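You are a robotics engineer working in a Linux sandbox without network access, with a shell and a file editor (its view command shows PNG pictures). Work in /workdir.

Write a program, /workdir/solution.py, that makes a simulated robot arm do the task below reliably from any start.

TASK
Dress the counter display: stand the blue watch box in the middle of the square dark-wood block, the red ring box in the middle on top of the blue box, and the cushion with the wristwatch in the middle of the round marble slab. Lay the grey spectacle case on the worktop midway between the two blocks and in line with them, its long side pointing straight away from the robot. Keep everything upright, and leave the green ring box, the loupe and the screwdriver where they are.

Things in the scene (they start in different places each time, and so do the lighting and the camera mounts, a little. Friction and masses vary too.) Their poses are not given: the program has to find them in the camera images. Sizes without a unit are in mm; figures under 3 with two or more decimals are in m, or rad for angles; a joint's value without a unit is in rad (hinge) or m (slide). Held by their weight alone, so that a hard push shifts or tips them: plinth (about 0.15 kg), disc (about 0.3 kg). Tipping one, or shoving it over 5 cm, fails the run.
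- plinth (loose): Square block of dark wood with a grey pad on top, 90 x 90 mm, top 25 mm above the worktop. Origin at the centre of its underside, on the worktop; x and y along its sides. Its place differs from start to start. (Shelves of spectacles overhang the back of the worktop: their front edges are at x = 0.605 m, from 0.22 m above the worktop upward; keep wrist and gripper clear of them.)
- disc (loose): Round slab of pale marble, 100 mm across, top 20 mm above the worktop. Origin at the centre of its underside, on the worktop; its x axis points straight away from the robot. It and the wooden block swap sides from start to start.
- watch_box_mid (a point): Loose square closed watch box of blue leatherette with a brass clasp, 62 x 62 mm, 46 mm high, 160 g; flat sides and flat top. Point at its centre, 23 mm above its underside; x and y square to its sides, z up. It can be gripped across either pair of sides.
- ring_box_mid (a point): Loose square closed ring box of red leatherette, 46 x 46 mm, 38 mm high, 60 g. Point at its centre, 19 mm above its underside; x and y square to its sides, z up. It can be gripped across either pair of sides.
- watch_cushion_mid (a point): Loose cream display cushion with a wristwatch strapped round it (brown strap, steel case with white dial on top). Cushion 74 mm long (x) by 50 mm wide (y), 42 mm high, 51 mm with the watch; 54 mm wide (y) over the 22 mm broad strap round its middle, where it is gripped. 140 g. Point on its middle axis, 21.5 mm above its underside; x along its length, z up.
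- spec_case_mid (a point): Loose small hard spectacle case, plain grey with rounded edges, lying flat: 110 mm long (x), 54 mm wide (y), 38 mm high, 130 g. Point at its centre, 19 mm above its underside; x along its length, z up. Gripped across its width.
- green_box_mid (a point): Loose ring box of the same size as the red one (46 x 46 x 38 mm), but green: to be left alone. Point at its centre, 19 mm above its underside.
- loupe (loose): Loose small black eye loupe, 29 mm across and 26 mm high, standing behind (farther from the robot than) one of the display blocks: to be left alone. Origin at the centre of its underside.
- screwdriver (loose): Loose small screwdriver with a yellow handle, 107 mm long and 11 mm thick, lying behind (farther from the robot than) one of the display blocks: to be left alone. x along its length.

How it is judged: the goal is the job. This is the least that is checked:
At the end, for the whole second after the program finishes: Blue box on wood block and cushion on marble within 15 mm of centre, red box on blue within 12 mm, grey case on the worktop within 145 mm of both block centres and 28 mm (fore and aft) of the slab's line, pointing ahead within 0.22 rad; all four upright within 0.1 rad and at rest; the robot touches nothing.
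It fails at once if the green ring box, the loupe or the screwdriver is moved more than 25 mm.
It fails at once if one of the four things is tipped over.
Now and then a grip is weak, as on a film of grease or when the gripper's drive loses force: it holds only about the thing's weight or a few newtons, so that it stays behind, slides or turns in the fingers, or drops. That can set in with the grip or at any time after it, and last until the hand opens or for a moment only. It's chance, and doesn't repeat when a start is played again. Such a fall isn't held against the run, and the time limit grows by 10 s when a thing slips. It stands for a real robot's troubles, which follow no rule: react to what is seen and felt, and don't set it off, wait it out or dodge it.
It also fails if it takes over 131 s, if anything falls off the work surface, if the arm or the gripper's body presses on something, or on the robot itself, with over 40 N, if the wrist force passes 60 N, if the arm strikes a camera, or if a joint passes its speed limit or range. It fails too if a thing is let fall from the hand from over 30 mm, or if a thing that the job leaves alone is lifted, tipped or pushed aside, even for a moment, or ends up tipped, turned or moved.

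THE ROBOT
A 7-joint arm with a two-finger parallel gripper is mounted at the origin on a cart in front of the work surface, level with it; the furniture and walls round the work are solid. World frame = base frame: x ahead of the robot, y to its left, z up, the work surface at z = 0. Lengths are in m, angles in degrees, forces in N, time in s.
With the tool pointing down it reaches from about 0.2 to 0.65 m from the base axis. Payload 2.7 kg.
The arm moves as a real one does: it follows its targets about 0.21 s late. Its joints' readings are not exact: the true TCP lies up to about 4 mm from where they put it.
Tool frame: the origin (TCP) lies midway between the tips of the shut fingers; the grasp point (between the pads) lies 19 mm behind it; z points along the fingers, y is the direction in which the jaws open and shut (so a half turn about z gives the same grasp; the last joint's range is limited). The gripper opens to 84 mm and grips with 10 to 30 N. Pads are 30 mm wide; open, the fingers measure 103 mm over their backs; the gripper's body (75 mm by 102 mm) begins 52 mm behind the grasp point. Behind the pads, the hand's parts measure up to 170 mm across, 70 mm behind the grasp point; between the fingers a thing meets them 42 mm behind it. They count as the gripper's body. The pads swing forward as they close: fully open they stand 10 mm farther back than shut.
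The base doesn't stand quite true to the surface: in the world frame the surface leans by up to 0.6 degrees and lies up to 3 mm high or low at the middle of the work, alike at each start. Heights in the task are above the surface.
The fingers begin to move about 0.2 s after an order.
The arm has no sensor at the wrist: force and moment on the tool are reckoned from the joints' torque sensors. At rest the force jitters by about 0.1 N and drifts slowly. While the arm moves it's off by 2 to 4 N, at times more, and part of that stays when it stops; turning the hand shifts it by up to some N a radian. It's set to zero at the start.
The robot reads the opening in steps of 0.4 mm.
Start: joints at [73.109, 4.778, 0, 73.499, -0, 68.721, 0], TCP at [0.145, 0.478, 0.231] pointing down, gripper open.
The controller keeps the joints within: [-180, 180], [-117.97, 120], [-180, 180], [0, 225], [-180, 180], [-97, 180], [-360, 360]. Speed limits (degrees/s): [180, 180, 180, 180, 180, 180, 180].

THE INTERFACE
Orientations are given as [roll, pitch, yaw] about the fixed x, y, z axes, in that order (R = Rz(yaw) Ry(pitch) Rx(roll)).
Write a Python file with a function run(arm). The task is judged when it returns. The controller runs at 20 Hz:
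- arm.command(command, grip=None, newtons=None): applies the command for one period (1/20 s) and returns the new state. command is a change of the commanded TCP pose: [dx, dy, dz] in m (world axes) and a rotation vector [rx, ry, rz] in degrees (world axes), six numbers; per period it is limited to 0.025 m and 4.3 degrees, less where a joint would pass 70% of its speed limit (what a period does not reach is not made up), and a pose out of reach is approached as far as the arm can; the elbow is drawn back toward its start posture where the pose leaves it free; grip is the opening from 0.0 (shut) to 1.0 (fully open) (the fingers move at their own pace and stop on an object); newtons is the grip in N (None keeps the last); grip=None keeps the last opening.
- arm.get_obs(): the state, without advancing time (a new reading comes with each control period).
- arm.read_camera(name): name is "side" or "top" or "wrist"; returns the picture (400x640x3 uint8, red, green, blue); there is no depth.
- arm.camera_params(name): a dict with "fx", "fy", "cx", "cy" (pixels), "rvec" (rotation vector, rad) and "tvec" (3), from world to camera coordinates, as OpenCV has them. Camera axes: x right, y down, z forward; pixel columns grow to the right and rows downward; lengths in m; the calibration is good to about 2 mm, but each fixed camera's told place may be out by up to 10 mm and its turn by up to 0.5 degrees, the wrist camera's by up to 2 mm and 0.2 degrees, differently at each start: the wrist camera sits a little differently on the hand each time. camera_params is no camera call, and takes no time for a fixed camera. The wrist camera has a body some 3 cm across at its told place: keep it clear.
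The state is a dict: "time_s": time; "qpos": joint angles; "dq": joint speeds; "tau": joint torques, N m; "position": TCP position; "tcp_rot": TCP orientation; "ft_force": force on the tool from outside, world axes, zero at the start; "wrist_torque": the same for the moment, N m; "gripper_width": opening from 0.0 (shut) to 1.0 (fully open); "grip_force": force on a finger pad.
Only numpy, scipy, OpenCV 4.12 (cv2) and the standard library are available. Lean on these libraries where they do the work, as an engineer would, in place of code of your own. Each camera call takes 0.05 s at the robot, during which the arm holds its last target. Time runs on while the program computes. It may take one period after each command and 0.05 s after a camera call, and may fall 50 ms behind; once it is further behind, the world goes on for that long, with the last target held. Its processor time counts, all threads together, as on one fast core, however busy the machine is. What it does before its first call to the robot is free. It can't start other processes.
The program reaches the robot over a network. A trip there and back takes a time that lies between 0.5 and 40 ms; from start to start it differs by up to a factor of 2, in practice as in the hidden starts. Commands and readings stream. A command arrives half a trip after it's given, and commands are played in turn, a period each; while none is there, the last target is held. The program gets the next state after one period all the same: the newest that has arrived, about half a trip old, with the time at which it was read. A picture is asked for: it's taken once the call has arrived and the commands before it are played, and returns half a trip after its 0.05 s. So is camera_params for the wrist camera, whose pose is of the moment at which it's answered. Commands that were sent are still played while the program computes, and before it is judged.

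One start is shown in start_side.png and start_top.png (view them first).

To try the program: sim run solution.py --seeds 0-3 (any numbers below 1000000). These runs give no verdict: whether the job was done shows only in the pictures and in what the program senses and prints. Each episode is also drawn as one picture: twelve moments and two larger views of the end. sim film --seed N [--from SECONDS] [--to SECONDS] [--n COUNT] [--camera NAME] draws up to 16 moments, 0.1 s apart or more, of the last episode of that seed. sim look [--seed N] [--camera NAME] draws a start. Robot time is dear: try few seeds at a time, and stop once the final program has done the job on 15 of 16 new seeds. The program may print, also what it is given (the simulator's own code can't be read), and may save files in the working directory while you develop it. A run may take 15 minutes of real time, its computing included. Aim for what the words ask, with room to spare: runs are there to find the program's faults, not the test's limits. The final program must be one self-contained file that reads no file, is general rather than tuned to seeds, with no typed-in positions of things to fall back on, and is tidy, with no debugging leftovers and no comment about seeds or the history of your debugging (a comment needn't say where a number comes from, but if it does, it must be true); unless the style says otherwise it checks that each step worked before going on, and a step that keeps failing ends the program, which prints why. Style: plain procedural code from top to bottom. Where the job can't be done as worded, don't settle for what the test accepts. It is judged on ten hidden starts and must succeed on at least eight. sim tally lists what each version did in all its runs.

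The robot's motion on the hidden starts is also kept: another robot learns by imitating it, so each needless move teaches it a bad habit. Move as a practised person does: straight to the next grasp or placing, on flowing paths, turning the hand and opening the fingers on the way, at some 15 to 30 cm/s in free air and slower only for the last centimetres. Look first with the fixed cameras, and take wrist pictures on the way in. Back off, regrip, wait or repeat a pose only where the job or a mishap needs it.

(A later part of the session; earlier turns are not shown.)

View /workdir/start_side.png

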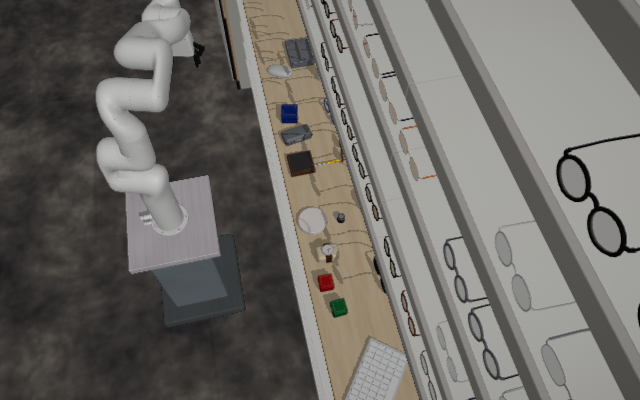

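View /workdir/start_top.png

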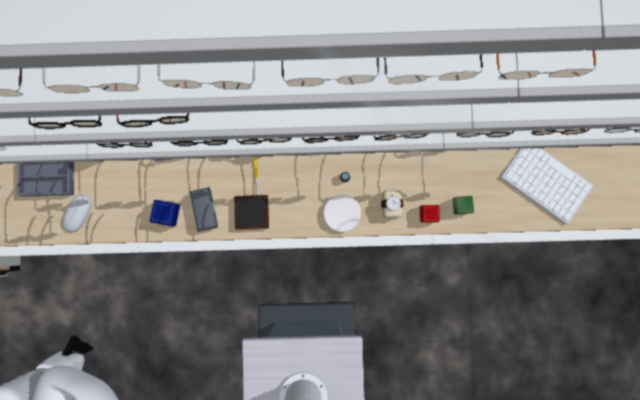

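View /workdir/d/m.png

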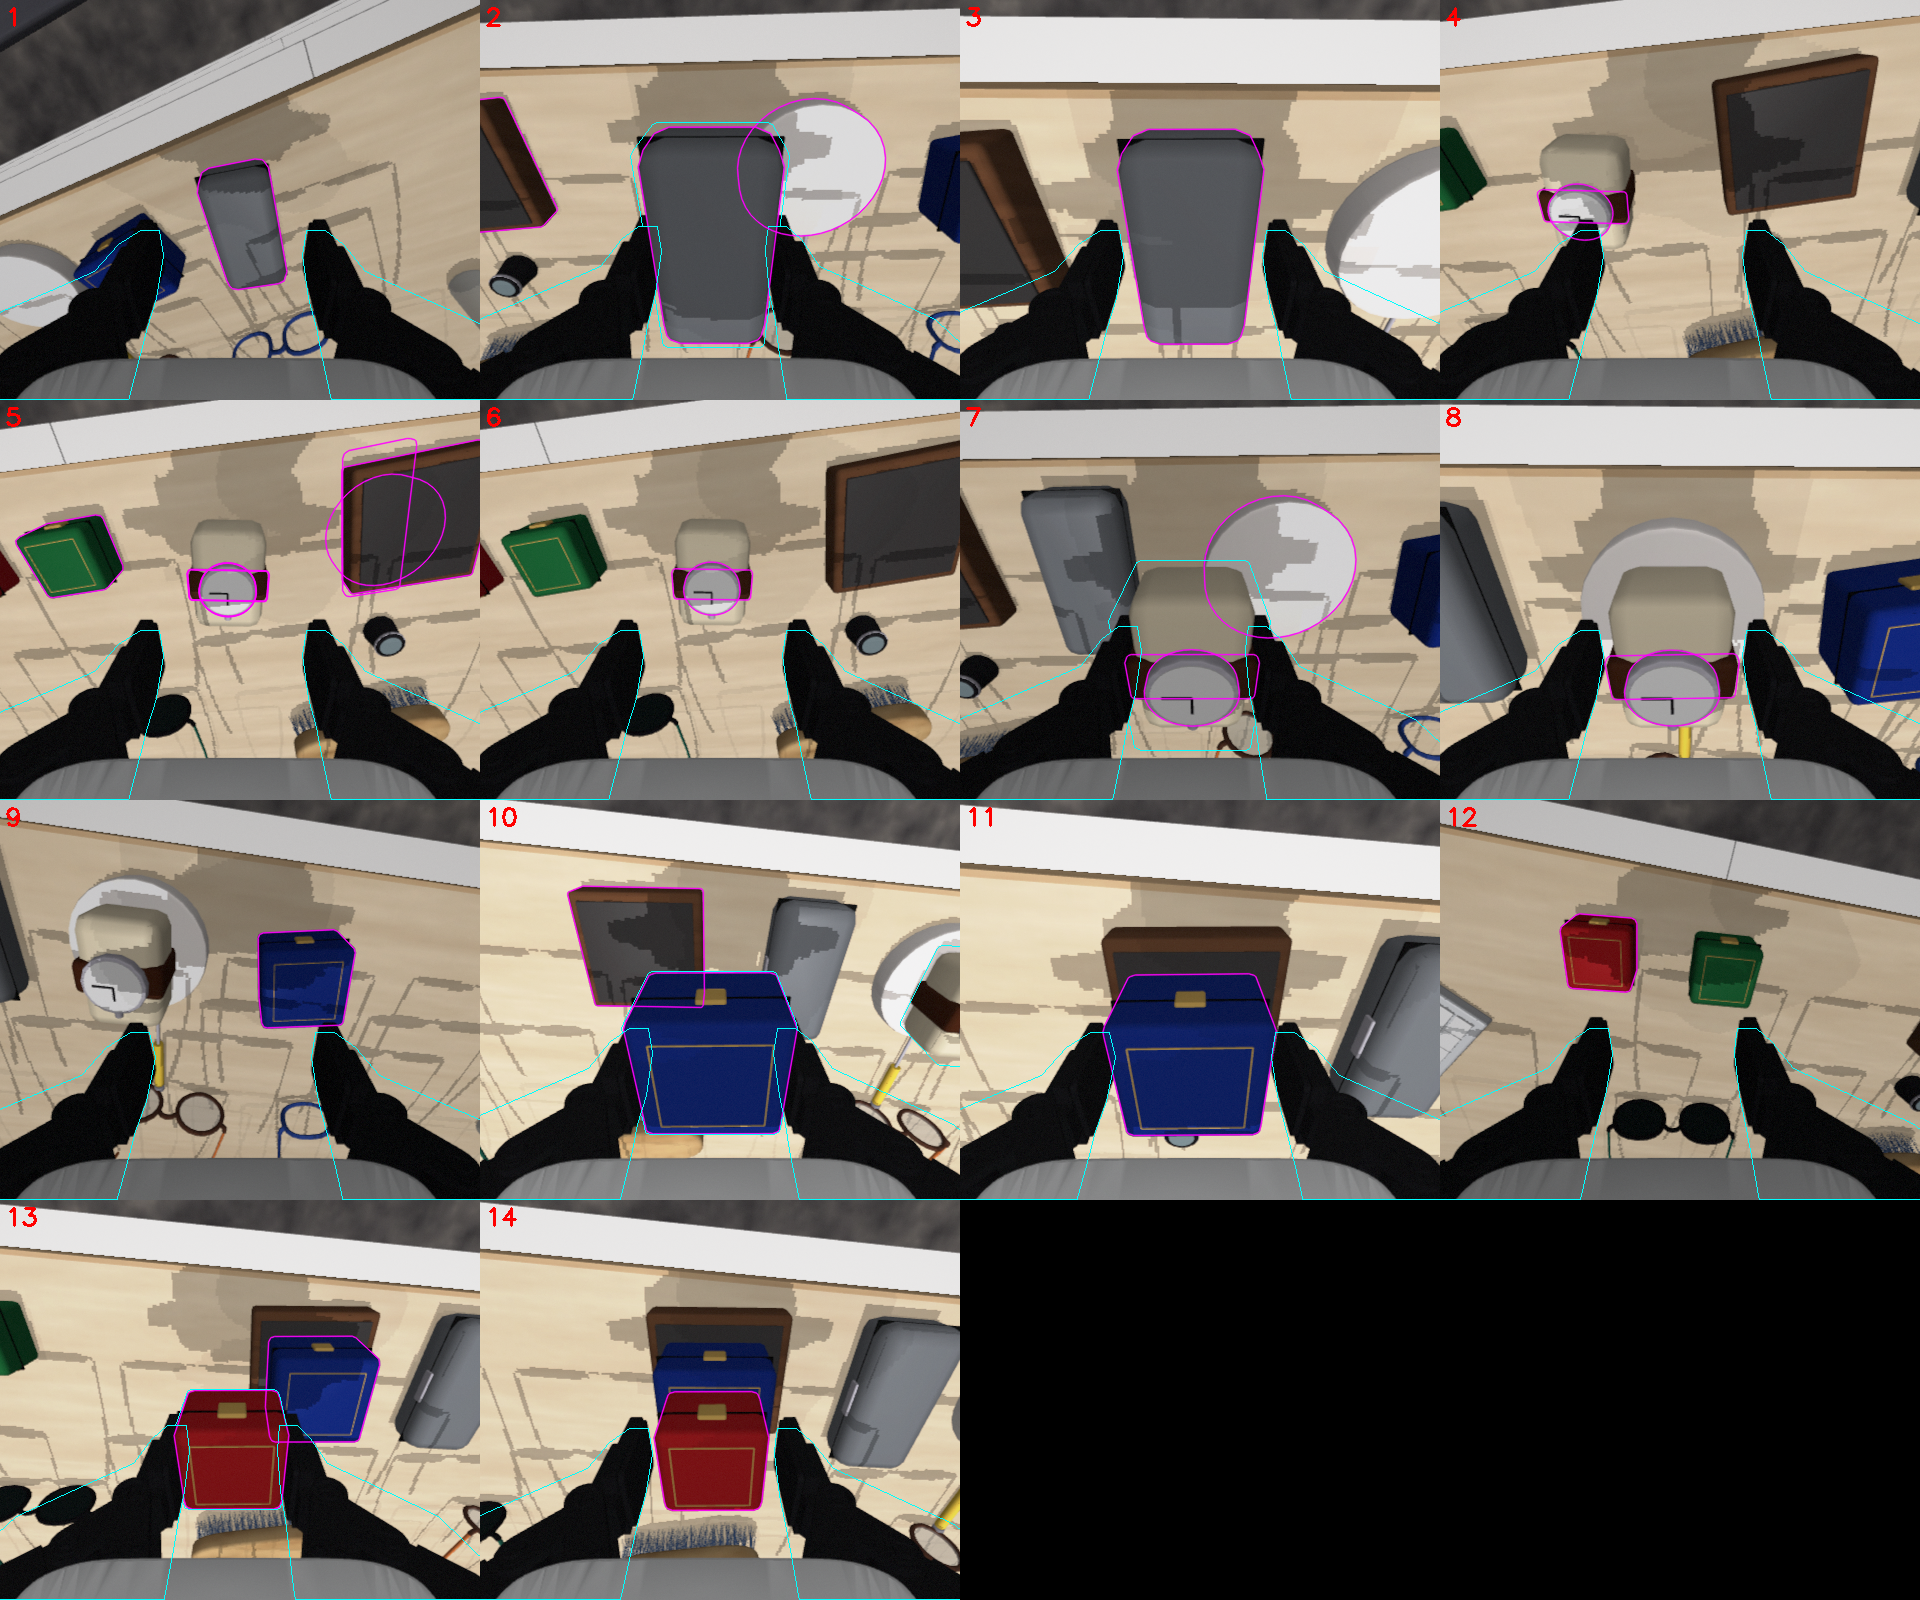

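```bash
cd /workdir; python3 an.py -1 9 12.5 | grep jaws; python3 an.py -1 14.8 15.7 | grep jaws;python3 an.py -1 20.9 21.7 | grep jaws
```

View /workdir/pics/film_6_6.png

```text
9.03 pick [ 498.9 -249.9   12.3  172.2] [ 498.7 -249.8   23.6] F [-6.  -2.3  1.5] jaws 0 69.9 gf 0.0
9.08 pick [ 498.9 -249.9   12.3  172.2] [ 498.6 -249.7   19.7] F [-5.8 -2.8  1.3] jaws 0 69.9 gf 0.0
9.13 pick [ 498.9 -249.9   12.3  172.2] [ 498.5 -249.7   16.9] F [-6.2 -3.1  0.7] jaws 0 69.9 gf 0.0
9.18 pick [ 498.9 -249.9   12.3  172.2] [ 498.5 -249.7   15.1] F [-6.6 -3.4  0.9] jaws 0 69.9 gf 0.0
9.23 pick [ 498.9 -249.9   12.3  172.2] [ 498.5 -249.7   13.9] F [-6.5 -3.8  1. ] jaws 0 69.6 gf 0.0
9.28 pick [ 498.9 -249.9   12.3  172.2] [ 498.6 -249.8   13.2] F [-6.3 -4.   0.8] jaws 0 62.8 gf 0.0
9.33 pick [ 498.9 -249.9   12.3  172.2] [ 498.6 -249.8   12.8] F [-6.3 -3.8  1.1] jaws 0 55.4 gf 0.0
9.38 pick [ 498.9 -249.9   12.3  172.2] [ 499.  -249.9   13. ] F [-6.  -4.2  1. ] jaws 0 53.6 gf 28.1
9.43 pick [ 498.9 -249.9   12.3  172.2] [ 499.  -249.9   12.9] F [-7.3 -3.7  3.3] jaws 0 53.6 gf 28.4
9.48 carry [ 498.9 -249.9   13.2  172.2] [ 499.  -250.    12.9] F [-7.1 -3.7  3.3] jaws 0 53.6 gf 28.4
9.53 carry [ 498.9 -249.9   15.6  172.2] [ 499.1 -250.    12.9] F [-6.3 -4.5  2.2] jaws 0 53.6 gf 28.3
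9.58 carry [ 498.9 -249.9   19.9  172.2] [ 499.1 -250.    12.9] F [-6.1 -4.3  1.5] jaws 0 53.6 gf 28.3
9.63 carry [ 498.9 -249.9   26.1  172.2] [ 498.9 -249.9   13. ] F [-6.  -4.4 -0.7] jaws 0 53.6 gf 14.3
9.68 carry [ 498.9 -249.9   33.9  172.2] [ 498.6 -249.8   13.6] F [-6.1 -4.3 -1. ] jaws 0 54.0 gf 11.5
9.73 carry [ 498.8 -249.3   42.5  172.2] [ 498.3 -249.6   15.4] F [-6.5 -4.2 -2.4] jaws 0 54.0 gf 10.9
9.78 carry [ 498.8 -247.4   51.2  172.2] [ 498.2 -249.6   18.6] F [-6.2 -4.3 -2.7] jaws 0 54.0 gf 9.8
9.83 carry [ 498.7 -243.9   58.9  172.3] [ 498.1 -249.5   23.2] F [-6.4 -3.8 -3. ] jaws 0 54.0 gf 8.5
9.88 carry [ 498.6 -238.4   65.2  172.4] [ 498.2 -249.3   29.2] F [-6.9 -3.7 -2.7] jaws 0 53.6 gf 7.1
9.93 carry [ 498.4 -230.8   69.5  172.6] [ 498.3 -248.6   36.2] F [-7.6 -3.3 -2.4] jaws 0 53.6 gf 7.1
9.98 carry [ 498.1 -221.2   71.9  172.8] [ 498.5 -247.2   43.6] F [-6.7 -3.4 -2.3] jaws 0 52.9 gf 8.7
10.03 carry [ 497.9 -210.    72.7  173. ] [ 498.6 -244.5   50.9] F [-6.7 -3.  -1.4] jaws 0 41.5 gf 0.7
10.08 finish_plan [ 497.6 -201.2   73.   173.2] [ 498.8 -240.3   57.4] F [-6.9 -3.2  0.6] jaws 70 29.5 gf 0.0
10.13 finish_plan [ 497.5 -196.5   73.8  173.3] [ 498.9 -234.3   62.6] F [-6.8 -4.5  0.9] jaws 70 17.0 gf 0.0
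10.18 finish_plan [ 497.5 -196.2   75.2  173.4] [ 498.9 -226.8   66.5] F [-6.6 -4.7  1.1] jaws 70 5.0 gf 0.0
10.23 finish_plan [ 497.6 -200.7   77.5  173.4] [ 498.8 -218.7   69.1] F [-6.3 -4.5  0.2] jaws 70 0.0 gf 0.0
10.28 finish_plan [ 497.7 -206.9   80.7  173.4] [ 498.6 -211.3   71. ] F [-6.5 -4.   0.1] jaws 70 0.7 gf 0.0
10.33 finish_plan [ 497.9 -214.1   84.4  173.4] [ 498.3 -205.9   72.6] F [-6.8 -3.7 -0.3] jaws 70 7.1 gf 0.0
10.38 finish_plan [ 498.1 -221.7   88.3  173.4] [ 498.2 -203.3   74.3] F [-7.4 -3.9 -0.7] jaws 70 14.6 gf 0.0
10.43 finish_plan [ 498.3 -229.    92.   173.4] [ 498.1 -203.7   76.4] F [-7.3 -3.  -0.7] jaws 70 22.0 gf 0.0
10.48 finish_plan [ 498.4 -235.1   95.2  173.4] [ 498.1 -206.5   78.9] F [-6.7 -1.3 -0.5] jaws 70 29.8 gf 0.0
10.53 finish_plan [ 498.5 -239.6   97.5  173.4] [ 498.2 -211.1   82. ] F [-6.9 -1.5 -0.5] jaws 70 37.3 gf 0.0
10.58 finish_plan [ 498.6 -242.5   99.   173.4] [ 498.4 -216.7   85.3] F [-7.1 -1.7  0.1] jaws 70 44.7 gf 0.0
10.63 finish_plan [ 498.6 -244.    99.7  173.4] [ 498.5 -222.7   88.6] F [-7.7 -1.9  0.6] jaws 70 52.2 gf 0.0
10.68 finish_plan [ 498.6 -244.5  100.   173.4] [ 498.6 -228.5   91.6] F [-8.2 -2.   0.1] jaws 70 59.6 gf 0.0
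10.73 recover [ 498.6 -244.5  100.   173.4] [ 498.7 -233.4   94.2] F [-7.9 -1.7  0.5] jaws 70 67.1 gf 0.0
10.78 recover [ 498.6 -244.5  100.   173.4] [ 498.7 -237.3   96.3] F [-8.1 -2.3 -0. ] jaws 70 69.9 gf 0.0
10.83 recover [ 498.6 -244.5  100.   173.4] [ 498.7 -240.    97.7] F [-7.2 -2.4 -0.1] jaws 70 69.9 gf 0.0
11.22 pick [ 498.6 -244.6   99.   173.4] [ 498.6 -244.4  100. ] F [-7.5 -2.2 -0.5] jaws 70 69.9 gf 0.0
11.28 pick [ 498.7 -244.8   96.1  173.4] [ 498.6 -244.5  100. ] F [-7.6 -2.2 -0.5] jaws 70 69.9 gf 0.0
11.32 pick [ 498.8 -245.1   91.1  173.3] [ 498.6 -244.5   99.9] F [-7.5 -2.2 -0.2] jaws 70 69.9 gf 0.0
11.38 pick [ 499.  -245.5   84.1  173.1] [ 498.7 -244.6   99.5] F [-7.6 -2.4  0.1] jaws 70 69.9 gf 0.0
11.43 pick [ 499.1 -245.9   75.4  172.9] [ 498.9 -244.8   98.5] F [-7.7 -2.6  1. ] jaws 70 69.9 gf 0.0
11.47 pick [ 499.3 -246.3   65.6  172.8] [ 499.1 -245.    96.1] F [-7.4 -2.5  2. ] jaws 70 69.9 gf 0.0
11.53 pick [ 499.5 -246.6   55.4  172.6] [ 499.3 -245.3   92.4] F [-6.6 -3.   2.1] jaws 70 69.9 gf 0.0
11.57 pick [ 499.6 -246.9   45.7  172.4] [ 499.6 -245.7   87.1] F [-6.5 -3.5  1.8] jaws 70 69.9 gf 0.0
11.62 pick [ 499.7 -247.1   36.7  172.3] [ 499.9 -246.    80.3] F [-6.6 -3.7  1.7] jaws 70 69.9 gf 0.0
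11.68 pick [ 499.7 -247.1   29.   172.3] [ 500.  -246.3   72.3] F [-6.2 -4.   2.5] jaws 70 69.9 gf 0.0
11.72 pick [ 499.7 -247.1   22.8  172.3] [ 500.1 -246.6   63.6] F [-6.2 -2.5  2.7] jaws 70 69.9 gf 0.0
11.78 pick [ 499.7 -247.1   18.1  172.3] [ 500.  -246.8   54.6] F [-6.  -2.9  2.4] jaws 70 69.9 gf 0.0
11.82 pick [ 499.7 -247.1   15.   172.3] [ 499.9 -246.9   46. ] F [-6.7 -3.2  1.7] jaws 70 69.9 gf 0.0
11.88 pick [ 499.7 -247.1   13.3  172.3] [ 499.7 -247.    38. ] F [-7.2 -3.3  0.9] jaws 70 69.9 gf 0.0
11.93 pick [ 499.7 -247.1   12.7  172.3] [ 499.6 -247.    31.1] F [-6.5 -3.2  1.1] jaws 70 69.9 gf 0.0
11.97 pick [ 499.7 -247.1   12.7  172.3] [ 499.5 -247.    25.4] F [-7.3 -3.   1. ] jaws 0 69.9 gf 0.0
12.03 pick [ 499.7 -247.1   12.7  172.3] [ 499.3 -246.9   20.9] F [-6.8 -2.4  1.4] jaws 0 69.9 gf 0.0
12.07 pick [ 499.7 -247.1   12.7  172.3] [ 499.2 -246.9   17.8] F [-7.4 -3.1  1.6] jaws 0 69.9 gf 0.0
12.12 pick [ 499.7 -247.1   12.7  172.3] [ 499.2 -246.9   15.7] F [-7.4 -3.4  1.4] jaws 0 69.9 gf 0.0
12.18 pick [ 499.7 -247.1   12.7  172.3] [ 499.3 -246.9   14.4] F [-7.3 -3.5  1.2] jaws 0 69.6 gf 0.0
12.22 pick [ 499.7 -247.1   12.7  172.3] [ 499.4 -247.    13.7] F [-7.5 -3.4  1.2] jaws 0 62.8 gf 0.0
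12.28 pick [ 499.7 -247.1   12.7  172.3] [ 499.4 -247.    13.2] F [-7.3 -3.6  1.2] jaws 0 55.4 gf 0.0
12.32 pick [ 499.7 -247.1   12.7  172.3] [ 499.8 -247.1   13.4] F [-7.1 -3.8  1. ] jaws 0 53.6 gf 28.8
12.38 pick [ 499.7 -247.1   12.7  172.3] [ 499.8 -247.2   13.3] F [-8.9 -2.9  4.3] jaws 0 53.6 gf 29.3
12.43 carry [ 499.7 -247.1   13.5  172.3] [ 499.9 -247.2   13.3] F [-8.9 -3.   4.6] jaws 0 53.6 gf 29.3
12.47 carry [ 499.7 -247.1   15.9  172.3] [ 499.9 -247.2   13.3] F [-9.  -3.1  4.5] jaws 0 53.6 gf 29.3
14.82 place [489.3 129.2  32.8 180. ] [489.4 128.3  54.1] F [-6.9 -4.3  0.7] jaws 0 53.6 gf 28.7
14.87 place [489.3 129.2  31.5 180. ] [489.1 128.6  48.8] F [-7.2 -3.2  1.2] jaws 0 53.6 gf 28.7
14.92 place [489.3 129.2  30.7 180. ] [489.  128.8  44.1] F [-6.8 -2.9  0.1] jaws 0 53.6 gf 28.8
14.97 place [489.3 129.2  30.  180. ] [488.8 128.9  40. ] F [-6.7 -3.   0.1] jaws 0 53.6 gf 28.8
15.02 place [489.3 129.2  29.2 180. ] [488.6 128.9  36.7] F [-6.4 -3.5 -0.1] jaws 0 53.6 gf 28.7
15.07 place [489.3 129.2  28.4 180. ] [488.5 129.   34.2] F [-6.4 -3.7 -0. ] jaws 0 53.6 gf 28.7
15.12 place [489.3 129.2  27.7 180. ] [488.6 129.   32.4] F [-6.3 -3.7 -0.1] jaws 0 53.6 gf 28.7
15.17 place [489.3 129.2  26.9 180. ] [488.6 129.   31.1] F [-7.9 -3.3  6.2] jaws 0 53.6 gf 29.7
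15.22 place [489.3 129.2  31.1 180. ] [489.2 129.2  30.5] F [-7.7 -4.1  7.8] jaws 70 53.6 gf 30.1
15.27 place [489.3 129.2  31.1 180. ] [489.7 129.3  30.2] F [-7.9 -4.1  7.6] jaws 70 53.6 gf 30.5
15.32 place [489.3 129.2  31.1 180. ] [489.9 129.3  29.9] F [-7.9 -4.2  7.1] jaws 70 53.6 gf 30.8
15.37 place [489.3 129.2  31.1 180. ] [489.7 129.3  30. ] F [-6.  -3.7  1.5] jaws 70 53.6 gf 30.1
15.42 place [489.3 129.2  31.1 180. ] [489.4 129.2  30. ] F [-6.5 -3.4  1. ] jaws 70 54.0 gf 4.0
15.47 place [489.3 129.2  31.1 180. ] [489.3 129.2  30.2] F [-6.1 -3.7  1.5] jaws 70 60.7 gf 0.0
15.52 place [489.3 129.2  31.1 180. ] [489.3 129.2  30.5] F [-6.3 -3.8  1.6] jaws 70 68.2 gf 0.0
15.66 pick [489.3 129.2  31.9 180. ] [489.4 129.2  31. ] F [-6.3 -3.5  1. ] jaws 70 69.9 gf 0.0
20.91 place [ 481.8 -115.8   34.3  183.8] [ 481.3 -115.6   48.2] F [-7.1 -4.1 -0.7] jaws 0 61.8 gf 29.9
20.96 place [ 481.8 -115.8   33.5  183.8] [ 481.2 -115.6   43.9] F [-6.9 -3.8 -0.8] jaws 0 61.8 gf 29.9
21.01 place [ 481.8 -115.8   32.8  183.8] [ 481.1 -115.6   40.5] F [-7.1 -4.5 -0.4] jaws 0 61.8 gf 29.9
21.06 place [ 481.8 -115.8   32.   183.8] [ 481.1 -115.6   38. ] F [-7.3 -4.7 -0.8] jaws 0 61.8 gf 29.9
21.11 place [ 481.8 -115.8   31.2  183.8] [ 481.1 -115.6   36.1] F [-6.7 -4.9 -0.6] jaws 0 61.8 gf 29.9
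21.16 place [ 481.8 -115.8   30.5  183.8] [ 481.2 -115.6   34.7] F [-6.6 -4.5 -0.6] jaws 0 61.8 gf 29.9
21.21 place [ 481.8 -115.8   29.7  183.8] [ 481.8 -115.7   34.2] F [-10.   -3.6   7. ] jaws 0 61.8 gf 30.7
21.26 place [ 481.8 -115.8   34.2  183.8] [ 482.6 -116.    34.2] F [-9.1 -3.5 12.3] jaws 78 61.8 gf 31.5
21.31 place [ 481.8 -115.8   34.2  183.8] [ 483.3 -116.1   34.1] F [-10.4  -3.5  16.6] jaws 78 61.8 gf 32.0
21.36 place [ 481.8 -115.8   34.2  183.8] [ 483.6 -116.2   34.2] F [-9.  -4.  11.4] jaws 78 61.8 gf 31.5
21.41 place [ 481.8 -115.8   34.2  183.8] [ 483.4 -116.1   34.3] F [-6.1 -4.9  4.6] jaws 78 61.8 gf 30.6
21.46 place [ 481.8 -115.8   34.2  183.8] [ 483.1 -116.1   34.3] F [-6.5 -4.4  0.1] jaws 78 62.1 gf 5.9
21.51 place [ 481.8 -115.8   34.2  183.8] [ 482.4 -115.9   34.1] F [-6.9 -4.3  1. ] jaws 78 68.9 gf 0.0
21.56 place [ 481.8 -115.8   34.2  183.8] [ 482.1 -115.8   34. ] F [-6.9 -4.4  1. ] jaws 78 76.3 gf 0.0
21.70 pick [ 481.8 -115.8   35.2  183.8] [ 481.9 -115.8   34.1] F [-6.5 -4.4  0.8] jaws 78 78.1 gf 0.0
```

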